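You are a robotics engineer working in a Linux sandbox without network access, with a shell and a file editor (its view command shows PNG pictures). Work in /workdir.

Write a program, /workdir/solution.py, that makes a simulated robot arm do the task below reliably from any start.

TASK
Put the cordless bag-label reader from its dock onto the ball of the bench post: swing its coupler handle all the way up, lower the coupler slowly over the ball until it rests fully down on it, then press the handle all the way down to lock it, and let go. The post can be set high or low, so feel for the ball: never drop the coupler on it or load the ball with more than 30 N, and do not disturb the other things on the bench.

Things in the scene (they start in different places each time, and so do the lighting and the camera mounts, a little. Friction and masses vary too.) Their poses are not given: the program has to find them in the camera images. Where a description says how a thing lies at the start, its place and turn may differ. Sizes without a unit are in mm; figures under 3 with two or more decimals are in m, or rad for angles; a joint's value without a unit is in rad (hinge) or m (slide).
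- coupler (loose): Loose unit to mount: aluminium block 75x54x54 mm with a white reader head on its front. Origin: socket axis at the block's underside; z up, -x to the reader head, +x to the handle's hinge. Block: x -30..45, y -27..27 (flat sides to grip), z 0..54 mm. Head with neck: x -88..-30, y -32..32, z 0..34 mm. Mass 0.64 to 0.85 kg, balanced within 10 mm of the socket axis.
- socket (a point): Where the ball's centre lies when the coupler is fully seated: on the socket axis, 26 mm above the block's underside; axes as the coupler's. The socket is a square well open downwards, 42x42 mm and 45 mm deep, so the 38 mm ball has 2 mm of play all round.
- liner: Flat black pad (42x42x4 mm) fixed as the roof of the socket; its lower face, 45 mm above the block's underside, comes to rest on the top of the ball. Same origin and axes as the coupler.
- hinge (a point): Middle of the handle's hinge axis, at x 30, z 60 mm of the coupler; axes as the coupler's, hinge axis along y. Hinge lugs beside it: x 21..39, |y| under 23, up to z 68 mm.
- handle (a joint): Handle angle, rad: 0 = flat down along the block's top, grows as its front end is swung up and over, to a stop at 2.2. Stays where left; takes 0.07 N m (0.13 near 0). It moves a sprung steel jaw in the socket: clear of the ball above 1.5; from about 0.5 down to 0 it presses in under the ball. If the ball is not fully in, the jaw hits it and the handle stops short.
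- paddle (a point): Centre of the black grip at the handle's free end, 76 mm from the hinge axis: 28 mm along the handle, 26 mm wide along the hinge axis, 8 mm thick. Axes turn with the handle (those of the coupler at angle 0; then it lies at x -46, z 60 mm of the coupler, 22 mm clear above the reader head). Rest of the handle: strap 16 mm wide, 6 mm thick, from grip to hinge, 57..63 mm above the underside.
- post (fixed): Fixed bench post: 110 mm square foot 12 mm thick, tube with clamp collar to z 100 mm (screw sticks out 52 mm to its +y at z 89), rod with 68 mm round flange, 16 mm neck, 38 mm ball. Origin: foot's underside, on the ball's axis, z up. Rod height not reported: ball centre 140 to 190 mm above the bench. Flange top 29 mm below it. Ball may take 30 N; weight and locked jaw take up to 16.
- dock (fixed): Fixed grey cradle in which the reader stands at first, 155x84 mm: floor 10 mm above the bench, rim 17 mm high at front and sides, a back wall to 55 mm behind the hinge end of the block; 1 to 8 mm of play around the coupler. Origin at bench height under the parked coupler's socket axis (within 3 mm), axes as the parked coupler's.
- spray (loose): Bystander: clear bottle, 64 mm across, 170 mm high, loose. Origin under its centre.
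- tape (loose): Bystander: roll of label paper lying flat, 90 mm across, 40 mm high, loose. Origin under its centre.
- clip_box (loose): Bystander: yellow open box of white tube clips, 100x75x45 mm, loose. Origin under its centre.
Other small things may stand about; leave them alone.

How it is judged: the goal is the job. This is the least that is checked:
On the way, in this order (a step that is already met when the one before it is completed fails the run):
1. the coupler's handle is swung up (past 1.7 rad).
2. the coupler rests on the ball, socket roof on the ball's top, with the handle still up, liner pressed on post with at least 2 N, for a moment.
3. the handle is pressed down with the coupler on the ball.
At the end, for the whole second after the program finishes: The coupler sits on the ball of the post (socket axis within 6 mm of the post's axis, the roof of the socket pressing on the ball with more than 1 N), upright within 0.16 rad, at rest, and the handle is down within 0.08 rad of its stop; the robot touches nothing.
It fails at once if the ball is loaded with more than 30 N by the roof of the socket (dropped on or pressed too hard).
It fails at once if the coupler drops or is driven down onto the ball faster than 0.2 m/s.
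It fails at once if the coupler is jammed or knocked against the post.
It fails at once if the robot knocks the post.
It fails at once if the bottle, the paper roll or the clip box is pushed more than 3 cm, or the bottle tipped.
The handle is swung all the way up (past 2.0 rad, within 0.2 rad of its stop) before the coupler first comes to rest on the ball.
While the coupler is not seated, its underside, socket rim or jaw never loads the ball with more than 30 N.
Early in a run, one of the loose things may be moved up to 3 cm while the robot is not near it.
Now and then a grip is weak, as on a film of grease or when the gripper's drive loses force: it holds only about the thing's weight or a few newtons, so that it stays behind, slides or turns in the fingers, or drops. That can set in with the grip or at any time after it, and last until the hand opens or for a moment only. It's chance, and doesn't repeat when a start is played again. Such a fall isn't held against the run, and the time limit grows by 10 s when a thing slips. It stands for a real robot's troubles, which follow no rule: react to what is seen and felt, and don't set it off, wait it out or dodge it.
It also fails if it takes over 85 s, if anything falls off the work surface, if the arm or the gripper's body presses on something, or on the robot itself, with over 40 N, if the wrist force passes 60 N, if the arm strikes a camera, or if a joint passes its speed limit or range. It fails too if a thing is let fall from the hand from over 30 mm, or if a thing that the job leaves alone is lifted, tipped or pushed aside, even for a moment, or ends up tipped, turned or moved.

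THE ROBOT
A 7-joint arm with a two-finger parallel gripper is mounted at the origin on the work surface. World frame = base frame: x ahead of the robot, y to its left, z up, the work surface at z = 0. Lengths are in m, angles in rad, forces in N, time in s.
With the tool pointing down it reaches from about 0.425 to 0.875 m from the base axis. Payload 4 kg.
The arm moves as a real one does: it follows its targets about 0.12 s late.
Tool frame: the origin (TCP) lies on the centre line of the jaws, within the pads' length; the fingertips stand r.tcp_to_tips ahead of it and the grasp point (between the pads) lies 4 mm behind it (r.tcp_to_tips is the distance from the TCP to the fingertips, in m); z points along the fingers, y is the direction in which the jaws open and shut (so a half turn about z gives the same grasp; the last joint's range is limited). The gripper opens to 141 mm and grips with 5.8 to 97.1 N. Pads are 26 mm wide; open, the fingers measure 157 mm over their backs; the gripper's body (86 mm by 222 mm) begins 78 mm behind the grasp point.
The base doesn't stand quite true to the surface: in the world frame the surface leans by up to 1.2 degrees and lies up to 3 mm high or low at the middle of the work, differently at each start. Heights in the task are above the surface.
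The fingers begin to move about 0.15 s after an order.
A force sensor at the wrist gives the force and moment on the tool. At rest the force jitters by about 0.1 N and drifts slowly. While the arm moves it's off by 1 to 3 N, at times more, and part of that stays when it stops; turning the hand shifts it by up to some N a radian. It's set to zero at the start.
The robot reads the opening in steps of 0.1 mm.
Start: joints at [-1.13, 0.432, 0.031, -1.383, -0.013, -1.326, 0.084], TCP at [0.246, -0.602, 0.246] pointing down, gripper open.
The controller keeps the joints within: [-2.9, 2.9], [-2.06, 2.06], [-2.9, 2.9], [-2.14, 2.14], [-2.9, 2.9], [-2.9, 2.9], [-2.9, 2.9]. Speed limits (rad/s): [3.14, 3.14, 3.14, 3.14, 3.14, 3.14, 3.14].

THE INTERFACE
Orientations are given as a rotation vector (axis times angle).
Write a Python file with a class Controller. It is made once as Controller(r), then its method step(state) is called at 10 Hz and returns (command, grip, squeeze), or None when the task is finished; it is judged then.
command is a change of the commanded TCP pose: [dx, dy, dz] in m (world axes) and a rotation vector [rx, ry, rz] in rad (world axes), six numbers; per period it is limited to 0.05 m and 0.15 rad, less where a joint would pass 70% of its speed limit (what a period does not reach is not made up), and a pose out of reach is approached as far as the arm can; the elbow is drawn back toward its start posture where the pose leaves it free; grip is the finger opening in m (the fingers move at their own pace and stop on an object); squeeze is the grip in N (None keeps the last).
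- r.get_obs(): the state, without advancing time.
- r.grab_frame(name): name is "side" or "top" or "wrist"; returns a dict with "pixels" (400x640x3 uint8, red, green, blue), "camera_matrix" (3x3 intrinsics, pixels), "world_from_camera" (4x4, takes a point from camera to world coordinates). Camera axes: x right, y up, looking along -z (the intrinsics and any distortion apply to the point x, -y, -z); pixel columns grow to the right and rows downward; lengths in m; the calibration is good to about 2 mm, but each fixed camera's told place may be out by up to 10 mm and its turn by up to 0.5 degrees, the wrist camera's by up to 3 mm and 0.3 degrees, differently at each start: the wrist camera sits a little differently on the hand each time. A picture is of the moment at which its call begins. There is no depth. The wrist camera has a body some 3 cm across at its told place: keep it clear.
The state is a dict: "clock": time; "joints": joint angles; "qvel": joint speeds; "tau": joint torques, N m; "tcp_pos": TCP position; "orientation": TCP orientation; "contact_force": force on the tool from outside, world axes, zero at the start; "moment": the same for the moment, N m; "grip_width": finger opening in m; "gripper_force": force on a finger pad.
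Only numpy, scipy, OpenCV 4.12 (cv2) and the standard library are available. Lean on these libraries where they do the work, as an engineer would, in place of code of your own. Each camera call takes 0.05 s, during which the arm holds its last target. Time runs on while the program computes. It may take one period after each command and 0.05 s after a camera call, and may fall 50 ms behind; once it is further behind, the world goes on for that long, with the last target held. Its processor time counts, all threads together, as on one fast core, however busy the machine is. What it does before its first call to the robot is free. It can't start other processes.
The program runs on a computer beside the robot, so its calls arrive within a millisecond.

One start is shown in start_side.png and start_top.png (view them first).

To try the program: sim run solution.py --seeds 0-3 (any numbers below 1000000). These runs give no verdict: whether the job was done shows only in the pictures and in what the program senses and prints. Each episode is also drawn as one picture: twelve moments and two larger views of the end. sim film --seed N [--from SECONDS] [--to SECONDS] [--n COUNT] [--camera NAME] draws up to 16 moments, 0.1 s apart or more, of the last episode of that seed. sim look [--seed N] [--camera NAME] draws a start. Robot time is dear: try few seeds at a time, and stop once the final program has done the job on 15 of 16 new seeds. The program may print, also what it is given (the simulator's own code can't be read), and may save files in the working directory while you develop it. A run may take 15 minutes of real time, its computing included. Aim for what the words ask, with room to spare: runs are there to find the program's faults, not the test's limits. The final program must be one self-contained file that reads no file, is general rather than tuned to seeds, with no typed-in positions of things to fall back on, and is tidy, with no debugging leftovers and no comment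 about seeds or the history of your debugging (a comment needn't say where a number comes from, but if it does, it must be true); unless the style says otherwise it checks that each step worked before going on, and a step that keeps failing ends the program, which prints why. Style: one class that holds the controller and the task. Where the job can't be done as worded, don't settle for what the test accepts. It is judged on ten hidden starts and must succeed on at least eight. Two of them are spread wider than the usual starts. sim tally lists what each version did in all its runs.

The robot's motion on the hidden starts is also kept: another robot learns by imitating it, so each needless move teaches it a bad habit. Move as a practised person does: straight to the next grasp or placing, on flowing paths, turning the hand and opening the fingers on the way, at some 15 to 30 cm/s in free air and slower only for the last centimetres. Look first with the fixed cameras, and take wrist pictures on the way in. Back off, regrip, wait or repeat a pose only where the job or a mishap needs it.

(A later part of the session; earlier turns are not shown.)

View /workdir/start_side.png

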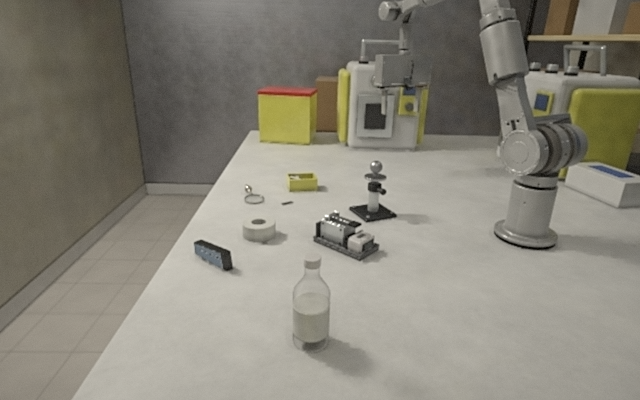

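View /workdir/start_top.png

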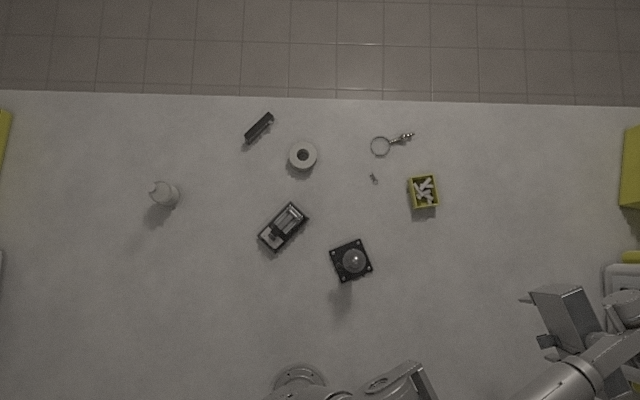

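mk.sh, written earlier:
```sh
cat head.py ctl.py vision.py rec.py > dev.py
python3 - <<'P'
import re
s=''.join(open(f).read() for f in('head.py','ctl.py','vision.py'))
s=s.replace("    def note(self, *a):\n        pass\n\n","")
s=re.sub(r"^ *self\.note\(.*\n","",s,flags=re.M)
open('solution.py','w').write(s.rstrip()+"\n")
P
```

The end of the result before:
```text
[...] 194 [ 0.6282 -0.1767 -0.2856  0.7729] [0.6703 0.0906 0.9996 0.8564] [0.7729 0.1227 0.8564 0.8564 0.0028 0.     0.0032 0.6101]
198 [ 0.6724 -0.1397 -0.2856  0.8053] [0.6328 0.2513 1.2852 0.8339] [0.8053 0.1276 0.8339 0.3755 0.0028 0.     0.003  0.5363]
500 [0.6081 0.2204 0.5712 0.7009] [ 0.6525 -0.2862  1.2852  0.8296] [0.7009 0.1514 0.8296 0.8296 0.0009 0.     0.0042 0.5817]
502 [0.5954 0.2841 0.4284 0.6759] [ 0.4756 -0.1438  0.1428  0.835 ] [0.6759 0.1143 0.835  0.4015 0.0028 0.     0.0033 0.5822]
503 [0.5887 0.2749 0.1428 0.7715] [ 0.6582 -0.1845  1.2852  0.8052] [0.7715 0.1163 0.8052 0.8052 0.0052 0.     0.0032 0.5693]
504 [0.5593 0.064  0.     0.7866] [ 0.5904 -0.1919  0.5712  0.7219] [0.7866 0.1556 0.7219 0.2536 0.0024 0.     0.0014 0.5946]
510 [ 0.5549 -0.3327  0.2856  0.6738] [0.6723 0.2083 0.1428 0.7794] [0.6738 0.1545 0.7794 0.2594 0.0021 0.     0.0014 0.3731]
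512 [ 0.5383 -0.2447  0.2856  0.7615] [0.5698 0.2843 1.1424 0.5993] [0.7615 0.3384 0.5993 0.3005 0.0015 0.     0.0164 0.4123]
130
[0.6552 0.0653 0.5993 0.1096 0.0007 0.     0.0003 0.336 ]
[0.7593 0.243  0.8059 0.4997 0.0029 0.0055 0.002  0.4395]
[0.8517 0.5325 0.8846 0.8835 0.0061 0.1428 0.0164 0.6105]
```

```bash
cd /workdir && sh mk.sh && wc -l solution.py && grep -n -i "note\|seed\|debug" solution.py; awk 'length>120' solution.py; cat solution.py
```

```text
978 solution.py
741:        """Note the bottle if it stands where the gripper's body will come down beside the coupler."""
"""Take the label reader from its dock, seat it on the ball of the post and lock it.

The top camera finds the dock and the post. Wrist pictures taken on the move give the fine poses,
by fitting the edges of the known shapes. The ball and the handle's stop are found by feel.

A coupler pose is the vector (x, y, z, yaw, pitch, roll, handle angle), with x, y, z its socket
point. Lengths are in m, angles in rad and forces in N.
"""
import itertools

import cv2
import numpy as np
from scipy.optimize import least_squares
from scipy.spatial.transform import Rotation

cv2.setNumThreads(1)

X, Y, Z = np.eye(3)
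DT = 0.1
ATTEMPTS = 5

# Robot.
ARM_LAG = 0.12
TURN_RATE = 0.95  # mean rate at which the hand turns on its way, rad/s
DOWN = np.diag([1.0, -1.0, -1.0])  # tool frame in the upright "hand" frame; the camera is on +x
SHOULDER = np.array([0.0, 0.0, 0.243])
WRIST_TO_TCP = 0.354
WRIST_RANGE = (0.48, 0.93)  # distances from the shoulder that leave the elbow some travel
BODY = np.array([[-0.043, -0.111, 0.082], [0.043, 0.111, 0.300]])  # gripper's body, hand frame
CLEARANCE = 0.008  # kept between that body and the things on the bench
PAD_HALF_WIDTH = 0.013
CAMERA = np.array([0.067, 0.010, 0.188])  # wrist camera, hand frame
HAND_ROW = 258  # wrist picture row below which the gripper's body fills the view
CRUISE_HEIGHT = 0.26  # TCP height at which the fingers and a held coupler clear the highest post

# Outline of the finger on the tool's +y side, from its pad: (start, end, outward direction).
FINGER_EDGES = (((-0.010, 0.0, 0.0075), (0.008, 0.0, 0.0075), (0, -1, 0)),
                ((-0.013, 0.0, 0.005), (-0.013, 0.0, -0.008), (-1, 0, 0)),
                ((0.012, 0.008, 0.004), (0.012, 0.008, -0.020), (1, 0, 0)))

# Coupler, in its own frame.
SOCKET = np.array([0.0, 0.0, 0.026])
HINGE = np.array([0.030, 0.0, 0.060])
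HANDLE_STOP = 2.2
HANDLE_UP = 2.08
SEATED_TILT = 0.09  # how far the coupler tips on the ball before it meets the flange
BLOCK_GRIP = 0.006  # height of the TCP above the socket point in the grip
BLOCK_WIDTH = 0.054
PADDLE_WIDTH = 0.026
DOCK_FLOOR = 0.010

# Boxes as (low corner, high corner, contrast, edge radius, part). Contrast is 1 for darker than
# the surroundings, -1 for brighter and 0 for either. Part 1 is the handle, measured from the hinge.
BLOCK = ((-0.030, -0.027, 0.0), (0.045, 0.027, 0.054), 0, 0.001, 0)
HEAD = ((-0.088, -0.032, 0.033), (-0.051, 0.032, 0.034), -1, 0.0, 0)
DISPLAY = ((-0.075, -0.014, 0.034), (-0.062, 0.014, 0.0345), 1, 0.0, 0)
STRAP = ((-0.062, -0.008, -0.003), (-0.008, 0.008, 0.003), 0, 0.0, 1)
PADDLE = ((-0.090, -0.013, -0.004), (-0.062, 0.013, 0.004), 1, 0.003, 1)
COUPLER = (BLOCK, HEAD, DISPLAY, STRAP, PADDLE)

# Post.
BALL_RADIUS = 0.019
BALL_HEIGHTS = (0.140, 0.190)
FLANGE_RADIUS = 0.034
FLANGE_DROP = 0.029
FLANGE_EDGE = 0.002  # how far under the flange's top its near rim is seen
POST_OUTLINE = ((-0.033, 0.034), (-0.029, 0.034), (0.0, 0.019), (0.015, 0.012))  # (above ball centre, radius)

# Bottle, as (height, radius): the rings by which it is known, and its outline.
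BOTTLE_CAP = (0.170, 0.0144)
BOTTLE_LABEL = (0.080, 0.0315)
BOTTLE_OUTLINE = ((0.110, 0.032), (0.130, 0.026), (0.150, 0.015), (0.170, 0.015))

# Looks from above, as blocks (x from, x to, half width, height, shade) painted in order on the
# bench, whose shade is 1.
PARKED_LOOK = ((-0.098, 0.057, 0.042, 0.017, 0.4), (-0.088, -0.050, 0.031, 0.044, 1.0),
               (-0.070, -0.050, 0.013, 0.044, 0.6), (-0.030, 0.044, 0.026, 0.064, 0.9))
FOOT_LOOK = ((-0.055, 0.055, 0.055, 0.012, 0.35), (-0.025, 0.025, 0.025, 0.135, 0.55))
LOOK_BORDER = 0.012  # bare bench that belongs to a look

# How far a coupler pose may be expected to differ from its prediction.
FIRST_SIGHT = (0.02, 0.02, 0.006, 0.2, 0.012, 0.012, 0.003)
AFTER_SWING = (0.003, 0.002, 0.001, 0.04, 0.004, 0.004, 0.03)
IN_HAND = (0.003, 0.001, 0.003, 0.005, 0.02, 0.02, 0.004)
SLIPPED = (0.01, 0.001, 0.015, 0.005, 0.3, 0.1, 0.02)
ON_BALL = (0.0015, 0.0015, 0.001, 0.15, 0.1, 0.1, 0.02)
LOCKED = (0.003, 0.003, 0.002, 0.15, 0.01, 0.05, 0.05)
FALLEN = (0.03, 0.03, 0.006, 0.3, 0.05, 0.05, 0.3)
GOOD_FIT = 0.4  # least share of a model's edges that a picture must confirm
SURE_FIT = 0.55  # the same, where the coupler may well be somewhere else


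def turn(yaw, pitch=0.0, roll=0.0):
    """Rotation matrix of the given yaw, pitch and roll."""
    return cv2.Rodrigues(yaw * Z)[0] @ cv2.Rodrigues(pitch * Y)[0] @ cv2.Rodrigues(roll * X)[0]


def wrap(angle):
    return (angle + np.pi) % (2 * np.pi) - np.pi


def ring(count):
    """Level unit vectors evenly spaced around a circle."""
    angles = np.linspace(0, 2 * np.pi, count, endpoint=False)
    return np.c_[np.cos(angles), np.sin(angles), np.zeros(count)]


def towards(rot, goal, share=1.0, limit=np.pi):
    """A rotation turned a share of the way to another, by no more than limit."""
    step = share * Rotation.from_matrix(goal @ rot.T).as_rotvec()
    return cv2.Rodrigues(step * min(1.0, limit / (np.linalg.norm(step) + 1e-12)))[0] @ rot


def placed(pose, rot, origin):
    """A coupler pose given in the frame (rot, origin), as seen from outside that frame."""
    angles = Rotation.from_matrix(rot @ turn(*pose[3:6])).as_euler("ZYX")
    return np.r_[origin + rot @ pose[:3], angles, pose[6]]


def coupler_parts(pose):
    """Placements (rotation, origin) of the coupler's body and of its handle."""
    rot = turn(*pose[3:6])
    origin = pose[:3] - rot @ SOCKET
    return (rot, origin), (rot @ cv2.Rodrigues(pose[6] * Y)[0], origin + rot @ HINGE)


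def on_handle(pose, angle, radius, height=0.0):
    """Point of the handle at a radius from the hinge, with the handle at an angle."""
    rot, hinge = coupler_parts(np.r_[pose[:6], angle])[1]
    return hinge + rot @ [-radius, 0.0, height]


def running_length(path):
    return np.r_[0, np.cumsum(np.linalg.norm(np.diff(path, axis=0), axis=1))]


def rounded(corners, radius):
    """Polyline through the corners with the inner ones rounded off, and its running length."""
    path, t = [corners[:1]], np.linspace(0, 1, 12)[:, None]
    for i in range(1, len(corners) - 1):
        legs = corners[[i - 1, i + 1]] - corners[i]
        shares = [[0.8 if i == 1 else 0.5], [0.8 if i == len(corners) - 2 else 0.5]]
        start, end = legs * np.minimum(shares, radius / (np.linalg.norm(legs, axis=1, keepdims=True) + 1e-9))
        path.append(corners[i] + (1 - t) ** 2 * start + t ** 2 * end)
    path = np.vstack(path + [corners[-1:]])
    return path, running_length(path)


def project(frame, points):
    """Pixels of world points."""
    pose, k = frame["world_from_camera"], frame["camera_matrix"]
    c = (points - pose[:3, 3]) @ pose[:3, :3]
    return k[:2, 2] + c[..., :2] / c[..., 2:] * [-k[0, 0], k[1, 1]]


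def back_project(frame, pixel, height):
    """World point at a given height that is seen at a pixel."""
    pose, k = frame["world_from_camera"], frame["camera_matrix"]
    ray = pose[:3, :3] @ (np.linalg.solve(k, [*pixel, 1.0]) * [1, -1, -1])
    return pose[:3, 3] + ray * (height - pose[2, 3]) / ray[2]


def sample(image, pixels):
    return cv2.remap(image, pixels.astype(np.float32), None, cv2.INTER_LINEAR,
                     borderMode=cv2.BORDER_REPLICATE)


def box_outline(box, eye):
    """Points on a box's silhouette seen from eye, and their outward normals (box frame)."""
    low, high, _, radius, _ = box
    corners = np.array([low, high]) + [[radius], [-radius]]
    facing = np.array([eye < corners[0], eye > corners[1]])
    points, normals = [np.zeros((0, 3))], [np.zeros((0, 3))]
    for along, i, j in itertools.product(range(3), (0, 1), (0, 1)):
        a, b = (along + 1) % 3, (along + 2) % 3
        if facing[i, a] == facing[j, b]:
            continue
        steps = np.arange(low[along] + 0.003, high[along] - 0.002, 0.0015 if box is PADDLE else 0.004)
        edge = np.empty((len(steps), 3))
        edge[:, along], edge[:, a], edge[:, b] = steps, corners[i, a], corners[j, b]
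        normal = np.zeros(3)
        normal[a], normal[b] = eye[b] - corners[j, b], corners[i, a] - eye[a]
        normal *= np.sign(normal[a] * (i - 0.5) + normal[b] * (j - 0.5)) / np.linalg.norm(normal)
        points.append(edge + radius * normal)
        normals.append(np.broadcast_to(normal, edge.shape))
    return np.vstack(points), np.vstack(normals)


def hidden_by(box, placement, eye, points, margin=0.001):
    """Which world points a placed box hides from eye."""
    rot, origin = placement
    start, rays = (eye - origin) @ rot, (points - eye) @ rot + 1e-12
    t0 = (np.array(box[0]) - margin - start) / rays
    t1 = (np.array(box[1]) + margin - start) / rays
    enter, leave = np.minimum(t0, t1).max(1), np.maximum(t0, t1).min(1)
    return (enter < leave) & (enter < 0.98)


class Controller:
    """The task is a generator that yields one command a period.

    Its steps return None when they worked, or else what went wrong.
    """

    def __init__(self, r):
        self.r = r
        self.state = r.get_obs()
        self.target = self.tcp  # where the TCP is meant to be
        self.attitude = self.hand  # how the hand is meant to be turned
        self.trim = np.zeros(3)  # added to the target to cancel the arm's standing error
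        self.sent = self.target
        self.trail = [(self.state["clock"], self.target)]
        self.opening, self.squeeze = self.state["grip_width"], 20.0
        self.forces = [self.force]
        self.camera_shift = np.zeros(3)
        self.pose = None  # the coupler in the world
        self.held = None  # the coupler in the hand frame
        self.gripped = None  # the same, when the fingers shut
        self.taken_from = None  # its pose then
        self.overview = None
        self.ball = None
        self.ball_views = []
        self.bottle = None
        self.unloaded = self.force  # the wrist force with nothing in the hand
        self.seated = False
        self.script = self.task()

    def step(self, state):
        self.state = state
        self.forces.append(self.force)
        return next(self.script, None)

    @property
    def tcp(self):
        return np.array(self.state["tcp_pos"])

    @property
    def hand(self):
        return Rotation.from_rotvec(self.state["orientation"]).as_matrix() @ DOWN

    @property
    def force(self):
        return np.array(self.state["contact_force"])

    def steady_force(self):
        return np.median(self.forces[-3:], axis=0)

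    def holds(self, width):
        return -0.004 < self.state["grip_width"] - width < 0.007

    def turned(self):
        return abs(self.held[4] - self.gripped[4]) > 0.13

    # ---------------------------------------------------------------- the task

    def task(self):
        trouble = self.survey()
        for attempts_left in reversed(range(0 if trouble else ATTEMPTS)):
            trouble = yield from self.work()
            if not trouble:
                print("The reader is locked on the ball.")
                return
            print(f"Mishap: {trouble}.")
            if self.held is not None and self.holds(BLOCK_WIDTH):
                yield from self.set_down()
            self.held = None
            yield from self.let_go()
            if attempts_left and not (yield from self.find_again()):
                trouble = "the coupler is not seen standing upright"
                break
        print(f"Stopped: {trouble}.")

    def work(self):
        """Do what is left of the job."""
        steps = [self.lock]
        if not self.seated:
            steps = [self.pick, self.carry, self.seat] + steps
            if self.pose[6] < HANDLE_UP:
                steps = [self.raise_handle] + steps
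        for step in steps:
            trouble = yield from step()
            if trouble:
                return trouble
        return None

    def survey(self):
        """Find the dock and the post from above, and the wrist camera's place on the hand."""
        top = self.overview = self.r.grab_frame("top")
        pairs = itertools.product(self.find_from_above(top, PARKED_LOOK, 0.045, 2 * np.pi),
                                  self.find_from_above(top, FOOT_LOOK, 0.012, np.pi / 2))
        dock, post = max((pair for pair in pairs if np.linalg.norm(pair[0][:2] - pair[1][:2]) > 0.1),
                         key=lambda pair: pair[0][3] + pair[1][3], default=np.zeros((2, 4)))
        if min(dock[3], post[3]) < 0.35:
            return "the dock and the post are not both in the top picture"
        self.pose = np.r_[dock[:2], DOCK_FLOOR + SOCKET[2], dock[2], 0, 0, 0]
        self.ball = np.r_[post[:2], np.mean(BALL_HEIGHTS)]
        shift, share = self.fit([self.photograph()], self.finger_model, np.zeros(3), np.zeros(3),
                                [0.003] * 3, (8, 4, 2))
        if share > GOOD_FIT:
            self.camera_shift = shift
        return None

    def raise_handle(self):
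        """Pinch the paddle lightly, so that it pivots between the pads, and swing it to its stop."""
        views, expected, angle = [], self.pose, self.pose[6]

        def pinch(at):
            return on_handle(self.pose, at, 0.079) - 0.005 * Z

        def stance():
            return self.choose_stance([pinch(at) for at in (angle, angle + 0.25, HANDLE_STOP)], 0.25)[0]

        def watch(left):
            nonlocal tilt
            if left < 0.05:
                self.opening = PADDLE_WIDTH + 0.02
            if len(views) < 3 and left < (0.19, 0.14, 0.08)[len(views)]:
                views.append(self.photograph())
                if len(views) == 1:
                    guesses = [expected + [0, 0, 0, yaw, 0, 0, 0] for yaw in np.linspace(-0.15, 0.15, 7)]
                    self.pose = self.search(views[0], self.coupler_model, guesses, 30)
                self.pose, share = self.fit(views, self.coupler_model, self.pose, expected, FIRST_SIGHT)
                if len(views) == 2:
                    if self.bottle is None:
                        self.look_for_bottle(views)
                    tilt = stance()
                if len(views) > 1 and share < GOOD_FIT:
                    return "the coupler is not where it was expected"
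            return None

        tilt, self.opening = stance(), 0.06
        trouble = yield from self.reach_down(lambda: (pinch(angle), turn(self.pose[3], *tilt)), watch)
        if trouble:
            return trouble
        if not (yield from self.grip(PADDLE_WIDTH, 5.8)):
            return "the fingers missed the paddle"
        idle = self.steady_force()
        for done in np.linspace(0, 1, round(6 + 8 * (HANDLE_STOP - angle)))[1:]:
            self.pose[6] = angle + (HANDLE_STOP - angle) * done ** 2 * (3 - 2 * done)
            roll = tilt[1] * np.interp(self.pose[6] - angle, (0.25, 0.9), (1, 0))
            yield self.command(pinch(self.pose[6]), turn(self.pose[3], tilt[0], roll), trim=0)
            if not self.holds(PADDLE_WIDTH):
< truncated lines 345-728 >
... self.pose = placed(self.held, rot, origin)
        return share > GOOD_FIT

    def look_at_ball(self, frame):
        """Add a picture, taken with the coupler in hand, to the fix on the ball."""
        frame["held"], ball = self.pose, self.ball
        if not self.ball_views:
            heights = np.linspace(BALL_HEIGHTS[0] - 0.007, BALL_HEIGHTS[1] + 0.007, 9)
            ball = self.search(frame, self.ball_model, [np.r_[ball[:2], height] for height in heights], 34)
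        views = self.ball_views[-3:] + [frame]
        ball, share = self.fit(views, self.ball_model, ball, ball, [0.01] * 3)
        if share > GOOD_FIT:
            self.ball, self.ball_views = ball, views

    def look_for_bottle(self, frames):
        """Note the bottle if it stands where the gripper's body will come down beside the coupler."""
        aside = np.arange(0.104, 0.155, 0.003)
        x, y = np.meshgrid(np.arange(-0.13, 0.09, 0.003), np.r_[-aside, aside])
        spots = np.c_[x.ravel(), y.ravel(), np.zeros(x.size)] @ turn(self.pose[3]).T + self.pose[:3]
        spots[:, 2] -= SOCKET[2] + DOCK_FLOOR

        def around(frame, picture, height, radius):
            return sample(picture, project(frame, spots[:, None] + height * Z + radius * ring(16)))

        def pale_disc(frame, picture, height, radius):
            inner, outer = (around(frame, picture, height, radius + gap) for gap in (-0.0025, 0.002))
            step = np.abs(inner - outer) @ np.full(3, 1 / 3, np.float32)
            return (np.minimum(step / 0.03, 1) * (inner[..., 0] > 0.55) * (inner[..., 2] > 0.55)).mean(1)

        match = 0.0
        for frame in frames:
            picture = cv2.GaussianBlur(frame["pixels"].astype(np.float32), None, 0.8)
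            picture /= np.median(picture[:HAND_ROW:4, ::4], axis=(0, 1))
            rim, middle = (around(frame, picture, BOTTLE_CAP[0], radius)[..., 1] for radius in (0.012, 0.006))
            plain = np.clip(1.3 - np.abs(rim - middle) / 0.06, 0, 1).mean(1)
            cap, label = pale_disc(frame, picture, *BOTTLE_CAP), pale_disc(frame, picture, *BOTTLE_LABEL)
            match += cap ** 2 * plain * label / len(frames)
        if match.max() > 0.48:
            self.bottle = spots[match.argmax()]

    @staticmethod
    def in_view(frame, points):
        """Which points lie in a wrist picture and are not behind the hand."""
        u, v = project(frame, points).T
        seen = (u > 4) & (u < frame["grey"].shape[1] - 5) & (v > 4) & (v < HAND_ROW)
        eye, half = frame["world_from_camera"][:3, 3], frame["opening"] / 2
        for side in (-1, 1):
            for depth, width, tip in ((0.013, 0.010, 0.008), (0.018, 0.060, -0.075)):
                low, high = sorted((side * half, side * (half + width)))
                finger = ((-depth, low, -0.1), (depth, high, tip))
                seen &= ~hidden_by(finger, frame["tool"], eye, points, 0.002)
        return seen

    def coupler_model(self, pose, frame, boxes=COUPLER):
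        eye, parts = frame["world_from_camera"][:3, 3], coupler_parts(pose)
        points, normals, kinds = [], [], []
        for box in boxes:
            rot, origin = parts[box[4]]
            outline, outward = box_outline(box, (eye - origin) @ rot)
            points.append(outline)
            normals.append(outward @ rot.T)
            kinds += [COUPLER.index(box)] * len(outline)
        points, normals, kinds = np.vstack(points), np.vstack(normals), np.array(kinds, int)
        contrasts, moving = np.array([(box[2], box[4]) for box in COUPLER])[kinds].T

        def place(q):
            body, handle = (points @ rot.T + origin for rot, origin in coupler_parts(q))
            return np.where(moving[:, None], handle, body)
        world = place(pose)
        seen = self.in_view(frame, world)
        for box in (BLOCK, STRAP, PADDLE):
            seen &= (kinds == COUPLER.index(box)) | ~hidden_by(box, parts[box[4]], eye, world)
        return world[seen], normals[seen], contrasts[seen], lambda q: place(q)[seen]

    def body_model(self, pose, frame):
        return self.coupler_model(pose, frame, (BLOCK, HEAD, DISPLAY))

    def handle_model(self, pose, frame):
        return self.coupler_model(pose, frame, (STRAP, PADDLE))

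    def ball_model(self, centre, frame):
        """The outline of the ball and the rim of the flange under it."""
        eye = frame["world_from_camera"][:3, 3]
        distance = np.linalg.norm(eye - centre)
        sight = (eye - centre) / distance
        spokes, lean = ring(48), BALL_RADIUS / distance
        across = spokes @ Rotation.align_vectors(sight, Z)[0].as_matrix().T
        outward = across * np.sqrt(1 - lean ** 2) + lean * sight
        rim = FLANGE_RADIUS * spokes - FLANGE_DROP * Z
        rim[spokes @ sight > 0, 2] -= FLANGE_EDGE
        rays = centre + rim - eye
        miss = np.linalg.norm(np.cross(rays, centre - eye), axis=1) / np.linalg.norm(rays, axis=1)
        offsets = np.vstack([BALL_RADIUS * outward, rim])
        seen = np.r_[np.ones(len(spokes), bool), miss > BALL_RADIUS + 0.001]
        seen &= self.in_view(frame, centre + offsets)
        if "held" in frame:
            parts = coupler_parts(frame["held"])
            for box in COUPLER:
                seen &= ~hidden_by(box, parts[box[4]], eye, centre + offsets, 0.004)
        normals = np.vstack([outward, spokes])[seen]
        return centre + offsets[seen], normals, np.zeros(seen.sum()), lambda q: q + offsets[seen]

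    @staticmethod
    def finger_model(shift, frame):
        """Edges of the open fingers as a camera displaced by shift (tool frame) sees them."""
        rot, origin = frame["tool"]
        half, points, normals = frame["opening"] / 2, [], []
        for side, (start, end, normal) in itertools.product((-1, 1), FINGER_EDGES):
            points.append((np.linspace(start, end, 10) + half * Y) * [1, side, 1])
            normals.append(np.tile(np.multiply(normal, [1, side, 1]), (10, 1)))
        points = np.vstack(points)

        def place(q):
            return (points - q) @ rot.T + origin
        return place(shift), np.vstack(normals) @ rot.T, np.zeros(len(points)), place

    @staticmethod
    def image_edges(frame, points, normals):
        """Pixels of edge points and the unit directions across the edge."""
        eye = frame["world_from_camera"][:3, 3]
        pixels = project(frame, points)
        along = project(frame, points + 1e-3 * np.cross(normals, points - eye)) - pixels
        across = along[:, ::-1] * [-1, 1]
        outward = project(frame, points + 1e-3 * normals) - pixels
        across *= np.where((across * outward).sum(1, keepdims=True) < 0, -1, 1)
        return pixels, across / (np.linalg.norm(across, axis=1, keepdims=True) + 1e-12)

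    def search(self, frame, model, guesses, reach):
        """Best of the guessed parameters, each slid up to reach pixels over the picture."""
        gx, gy = (cv2.Sobel(frame["grey"], cv2.CV_32F, i, 1 - i, scale=1 / 8) for i in (1, 0))
        size = np.hypot(gx, gy) + 0.03
        windows = [np.lib.stride_tricks.sliding_window_view(np.pad(g / size, reach), (2 * reach + 1,) * 2)
                   for g in (gx, gy)]
        best, best_score = np.array(guesses[0]), 0.0
        for guess in guesses:
            points, normals, contrasts, _ = model(guess, frame)
            if len(points) < 20:
                continue
            pixels, across = self.image_edges(frame, points, normals)
            u, v = np.rint(pixels).astype(int).T
            across = (across * np.where(contrasts < 0, -1, 1)[:, None]).astype(np.float32)
            slope = sum(w[v, u] * a[:, None, None] for w, a in zip(windows, across.T))
            slope[contrasts == 0] = np.abs(slope[contrasts == 0])
            _, score, _, at = cv2.minMaxLoc(slope.sum(0) / (len(points) + 20))
            if score > best_score:
                middle = points.mean(0)
                moved = back_project(frame, project(frame, middle) + at - reach, middle[2])
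                best, best_score = np.array(guess), score
                best[:3] += moved - middle
        return best

    def fit(self, frames, model, params, prior, spread, reaches=(4, 2)):
        """Fit a model to the pictures' edges; returns the parameters and the share of edge found."""
        params, spread = np.array(params, float), np.array(spread, float)
        for reach in reaches:
            steps, matches, total = np.arange(-reach - 1, reach + 1.1, 0.5), [], 0
            for frame in frames:
                points, normals, contrasts, place = model(params, frame)
                if not len(points):
                    continue
                pixels, across = self.image_edges(frame, points, normals)
                profile = sample(frame["grey"], pixels[:, None] + steps[:, None] * across[:, None])
                slope = profile[:, 2:] - profile[:, :-2]
                slope = np.where(contrasts[:, None] == 0, np.abs(slope), slope * contrasts[:, None])
                left, peak, right = slope[:, :-2], slope[:, 1:-1], slope[:, 2:]
                rank = peak * ((peak >= left) & (peak > right)) / (1 + (steps[2:-2] / reach) ** 2)
                best = np.arange(len(points)), rank.argmax(1)
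                bend = np.maximum(2 * peak[best] - left[best] - right[best], 1e-6)
                offset = steps[2:-2][best[1]] + np.clip((right - left)[best] / bend / 4, -0.5, 0.5)
                weight = np.clip((rank[best] - 0.012) / 0.04, 0, 1)
                matches.append((frame, place, pixels + offset[:, None] * across, across, weight))
                total += len(points)
            if total < 20:
                return params, 0.0
            weights = np.concatenate([match[4] for match in matches])

            def misses(q):
                return np.concatenate([((project(frame, place(q)) - found) * across).sum(1)
                                       for frame, place, found, across, _ in matches])

            def cost(q):
                miss, past_stop = misses(q), np.maximum(q[6:] - HANDLE_STOP - 0.005, 0)
                return np.r_[weights * miss / (1 + (miss / 0.7) ** 2) ** 0.4, (q - prior) / spread, past_stop / 0.002]
            params = least_squares(cost, params, x_scale=spread, max_nfev=6, xtol=1e-4).x
        return params, np.mean((np.abs(misses(params)) < 0.9) & (weights > 0.2))

    def find_from_above(self, frame, look, height, span):
        """Likely places of a look in the top picture, as (x, y, yaw, match).

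        A flat pattern slid over the picture's plan at the given height proposes them.
        """
        colour = frame["pixels"]
        shades = cv2.add(colour.max(2), 2 * np.minimum(np.ptp(colour, axis=2), 127))  # coloured counts as pale
        shades = np.minimum(shades / np.maximum(cv2.medianBlur(shades, 91), 1), 1).astype(np.float32)
        cell, size, middle = 0.004, 300, np.array([0.58, 0.0])
        axis = (np.arange(size) - size / 2) * cell
        ground = np.stack(np.meshgrid(axis, axis), -1) + middle
        plan = sample(shades, project(frame, np.dstack([ground, np.full((size, size), height)])))
        allowed = ((ground[..., 0] > 0.3) & (np.linalg.norm(ground, axis=2) < 0.88)).astype(np.uint8)
        x0, x1, half = np.add(look[0][:3], (-LOOK_BORDER, LOOK_BORDER, LOOK_BORDER))
        x, y = np.meshgrid(np.arange(x0, x1, cell / 4), np.arange(-half, half, cell / 4))
        pattern = np.ones(x.shape, np.float32)
        for start, end, width, _, shade in look:
            pattern[(x > start) & (x < end) & (np.abs(y) < width)] = shade
        pattern = cv2.resize(pattern, None, fx=0.25, fy=0.25, interpolation=cv2.INTER_AREA)
        proposals, flags = [], cv2.INTER_LINEAR | cv2.WARP_INVERSE_MAP
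        for yaw in np.arange(0, span, np.pi / 22):
            rot = turn(yaw)[:2, :2]
            warp = np.c_[rot, size / 2 - rot @ [size / 2, size / 2]]
            turned = cv2.warpAffine(plan, warp, (size, size), flags=flags, borderMode=cv2.BORDER_REFLECT)
            match = cv2.matchTemplate(turned, pattern, cv2.TM_CCOEFF_NORMED)
            warp[:, 2] += rot @ (np.array([-x0, half]) / cell - 0.5)
            mask = cv2.warpAffine(allowed, warp, match.shape[::-1], flags=flags)
            for _ in range(3):
                _, score, _, at = cv2.minMaxLoc(match, mask)
                proposals.append((score, *((warp @ [*at, 1] - size / 2) * cell + middle), wrap(yaw)))
                cv2.circle(mask, at, round(0.06 / cell), 0, -1)
        return [self.match_look(frame, shades, look, place[1:]) for place in sorted(proposals)[-24:]]

    @staticmethod
    def match_look(frame, shades, look, place):
        """Draw a look in perspective at a place and match it nearby; returns (x, y, yaw, match)."""
        radius, slack, fine = 44, 6, 4
        origin, rot = np.r_[place[:2], 0.0], turn(place[2])
        middle = np.rint(project(frame, origin))

        def face(x0, x1, half, height):
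            corners = np.array([[x0, -half, height], [x1, -half, height], [x1, half, height], [x0, half, height]])
            return np.rint((project(frame, origin + corners @ rot.T) - middle + radius + 0.5) * fine - 0.5).astype(int)

        side = 2 * radius + 1
        drawing, mask = np.ones((side * fine,) * 2, np.float32), np.zeros((side * fine,) * 2, np.float32)
        for x0, x1, half, height, shade in look:
            cv2.fillConvexPoly(drawing, face(x0, x1, half, height), shade)
            cv2.fillConvexPoly(mask, face(x0 - LOOK_BORDER, x1 + LOOK_BORDER, half + LOOK_BORDER, height), 1.0)
        drawing, mask = (cv2.resize(image, (side, side), interpolation=cv2.INTER_AREA) for image in (drawing, mask))
        window = cv2.getRectSubPix(shades, (side + 2 * slack,) * 2, tuple(middle))
        match = cv2.matchTemplate(window, drawing, cv2.TM_CCOEFF_NORMED, mask=np.rint(mask))
        _, score, _, at = cv2.minMaxLoc(np.nan_to_num(match, posinf=0.0, neginf=0.0))
        return np.r_[back_project(frame, project(frame, origin) + at - slack, 0.0)[:2], place[2], score]

    def free_spot(self):
        """The nearest place within easy reach where the first top picture shows bare bench."""
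        cell = 0.005
        ground = np.stack(np.meshgrid(np.arange(0.25, 0.95, cell), np.arange(-0.6, 0.6, cell)), -1)
        pixels = project(self.overview, np.dstack([ground, np.full(ground.shape[:2], 0.02)]))
        plan = cv2.GaussianBlur(sample(self.overview["pixels"], pixels).astype(np.float32), None, 0.8)
        edges = cv2.morphologyEx(plan, cv2.MORPH_GRADIENT, np.ones((3, 3))).max(2) > 0.08 * np.median(plan)
        room = cell * cv2.distanceTransform((~edges).astype(np.uint8), cv2.DIST_L2, 5)
        room = np.minimum(room, np.linalg.norm(ground - self.ball[:2], axis=2) - 0.07)
        cost = (np.linalg.norm(ground - self.target[:2], axis=2) + 10 * np.maximum(0.12 - room, 0)
                + 20 * np.maximum(np.abs(np.linalg.norm(ground, axis=2) - 0.61) - 0.14, 0))
        return ground[np.unravel_index(cost.argmin(), cost.shape)]
```

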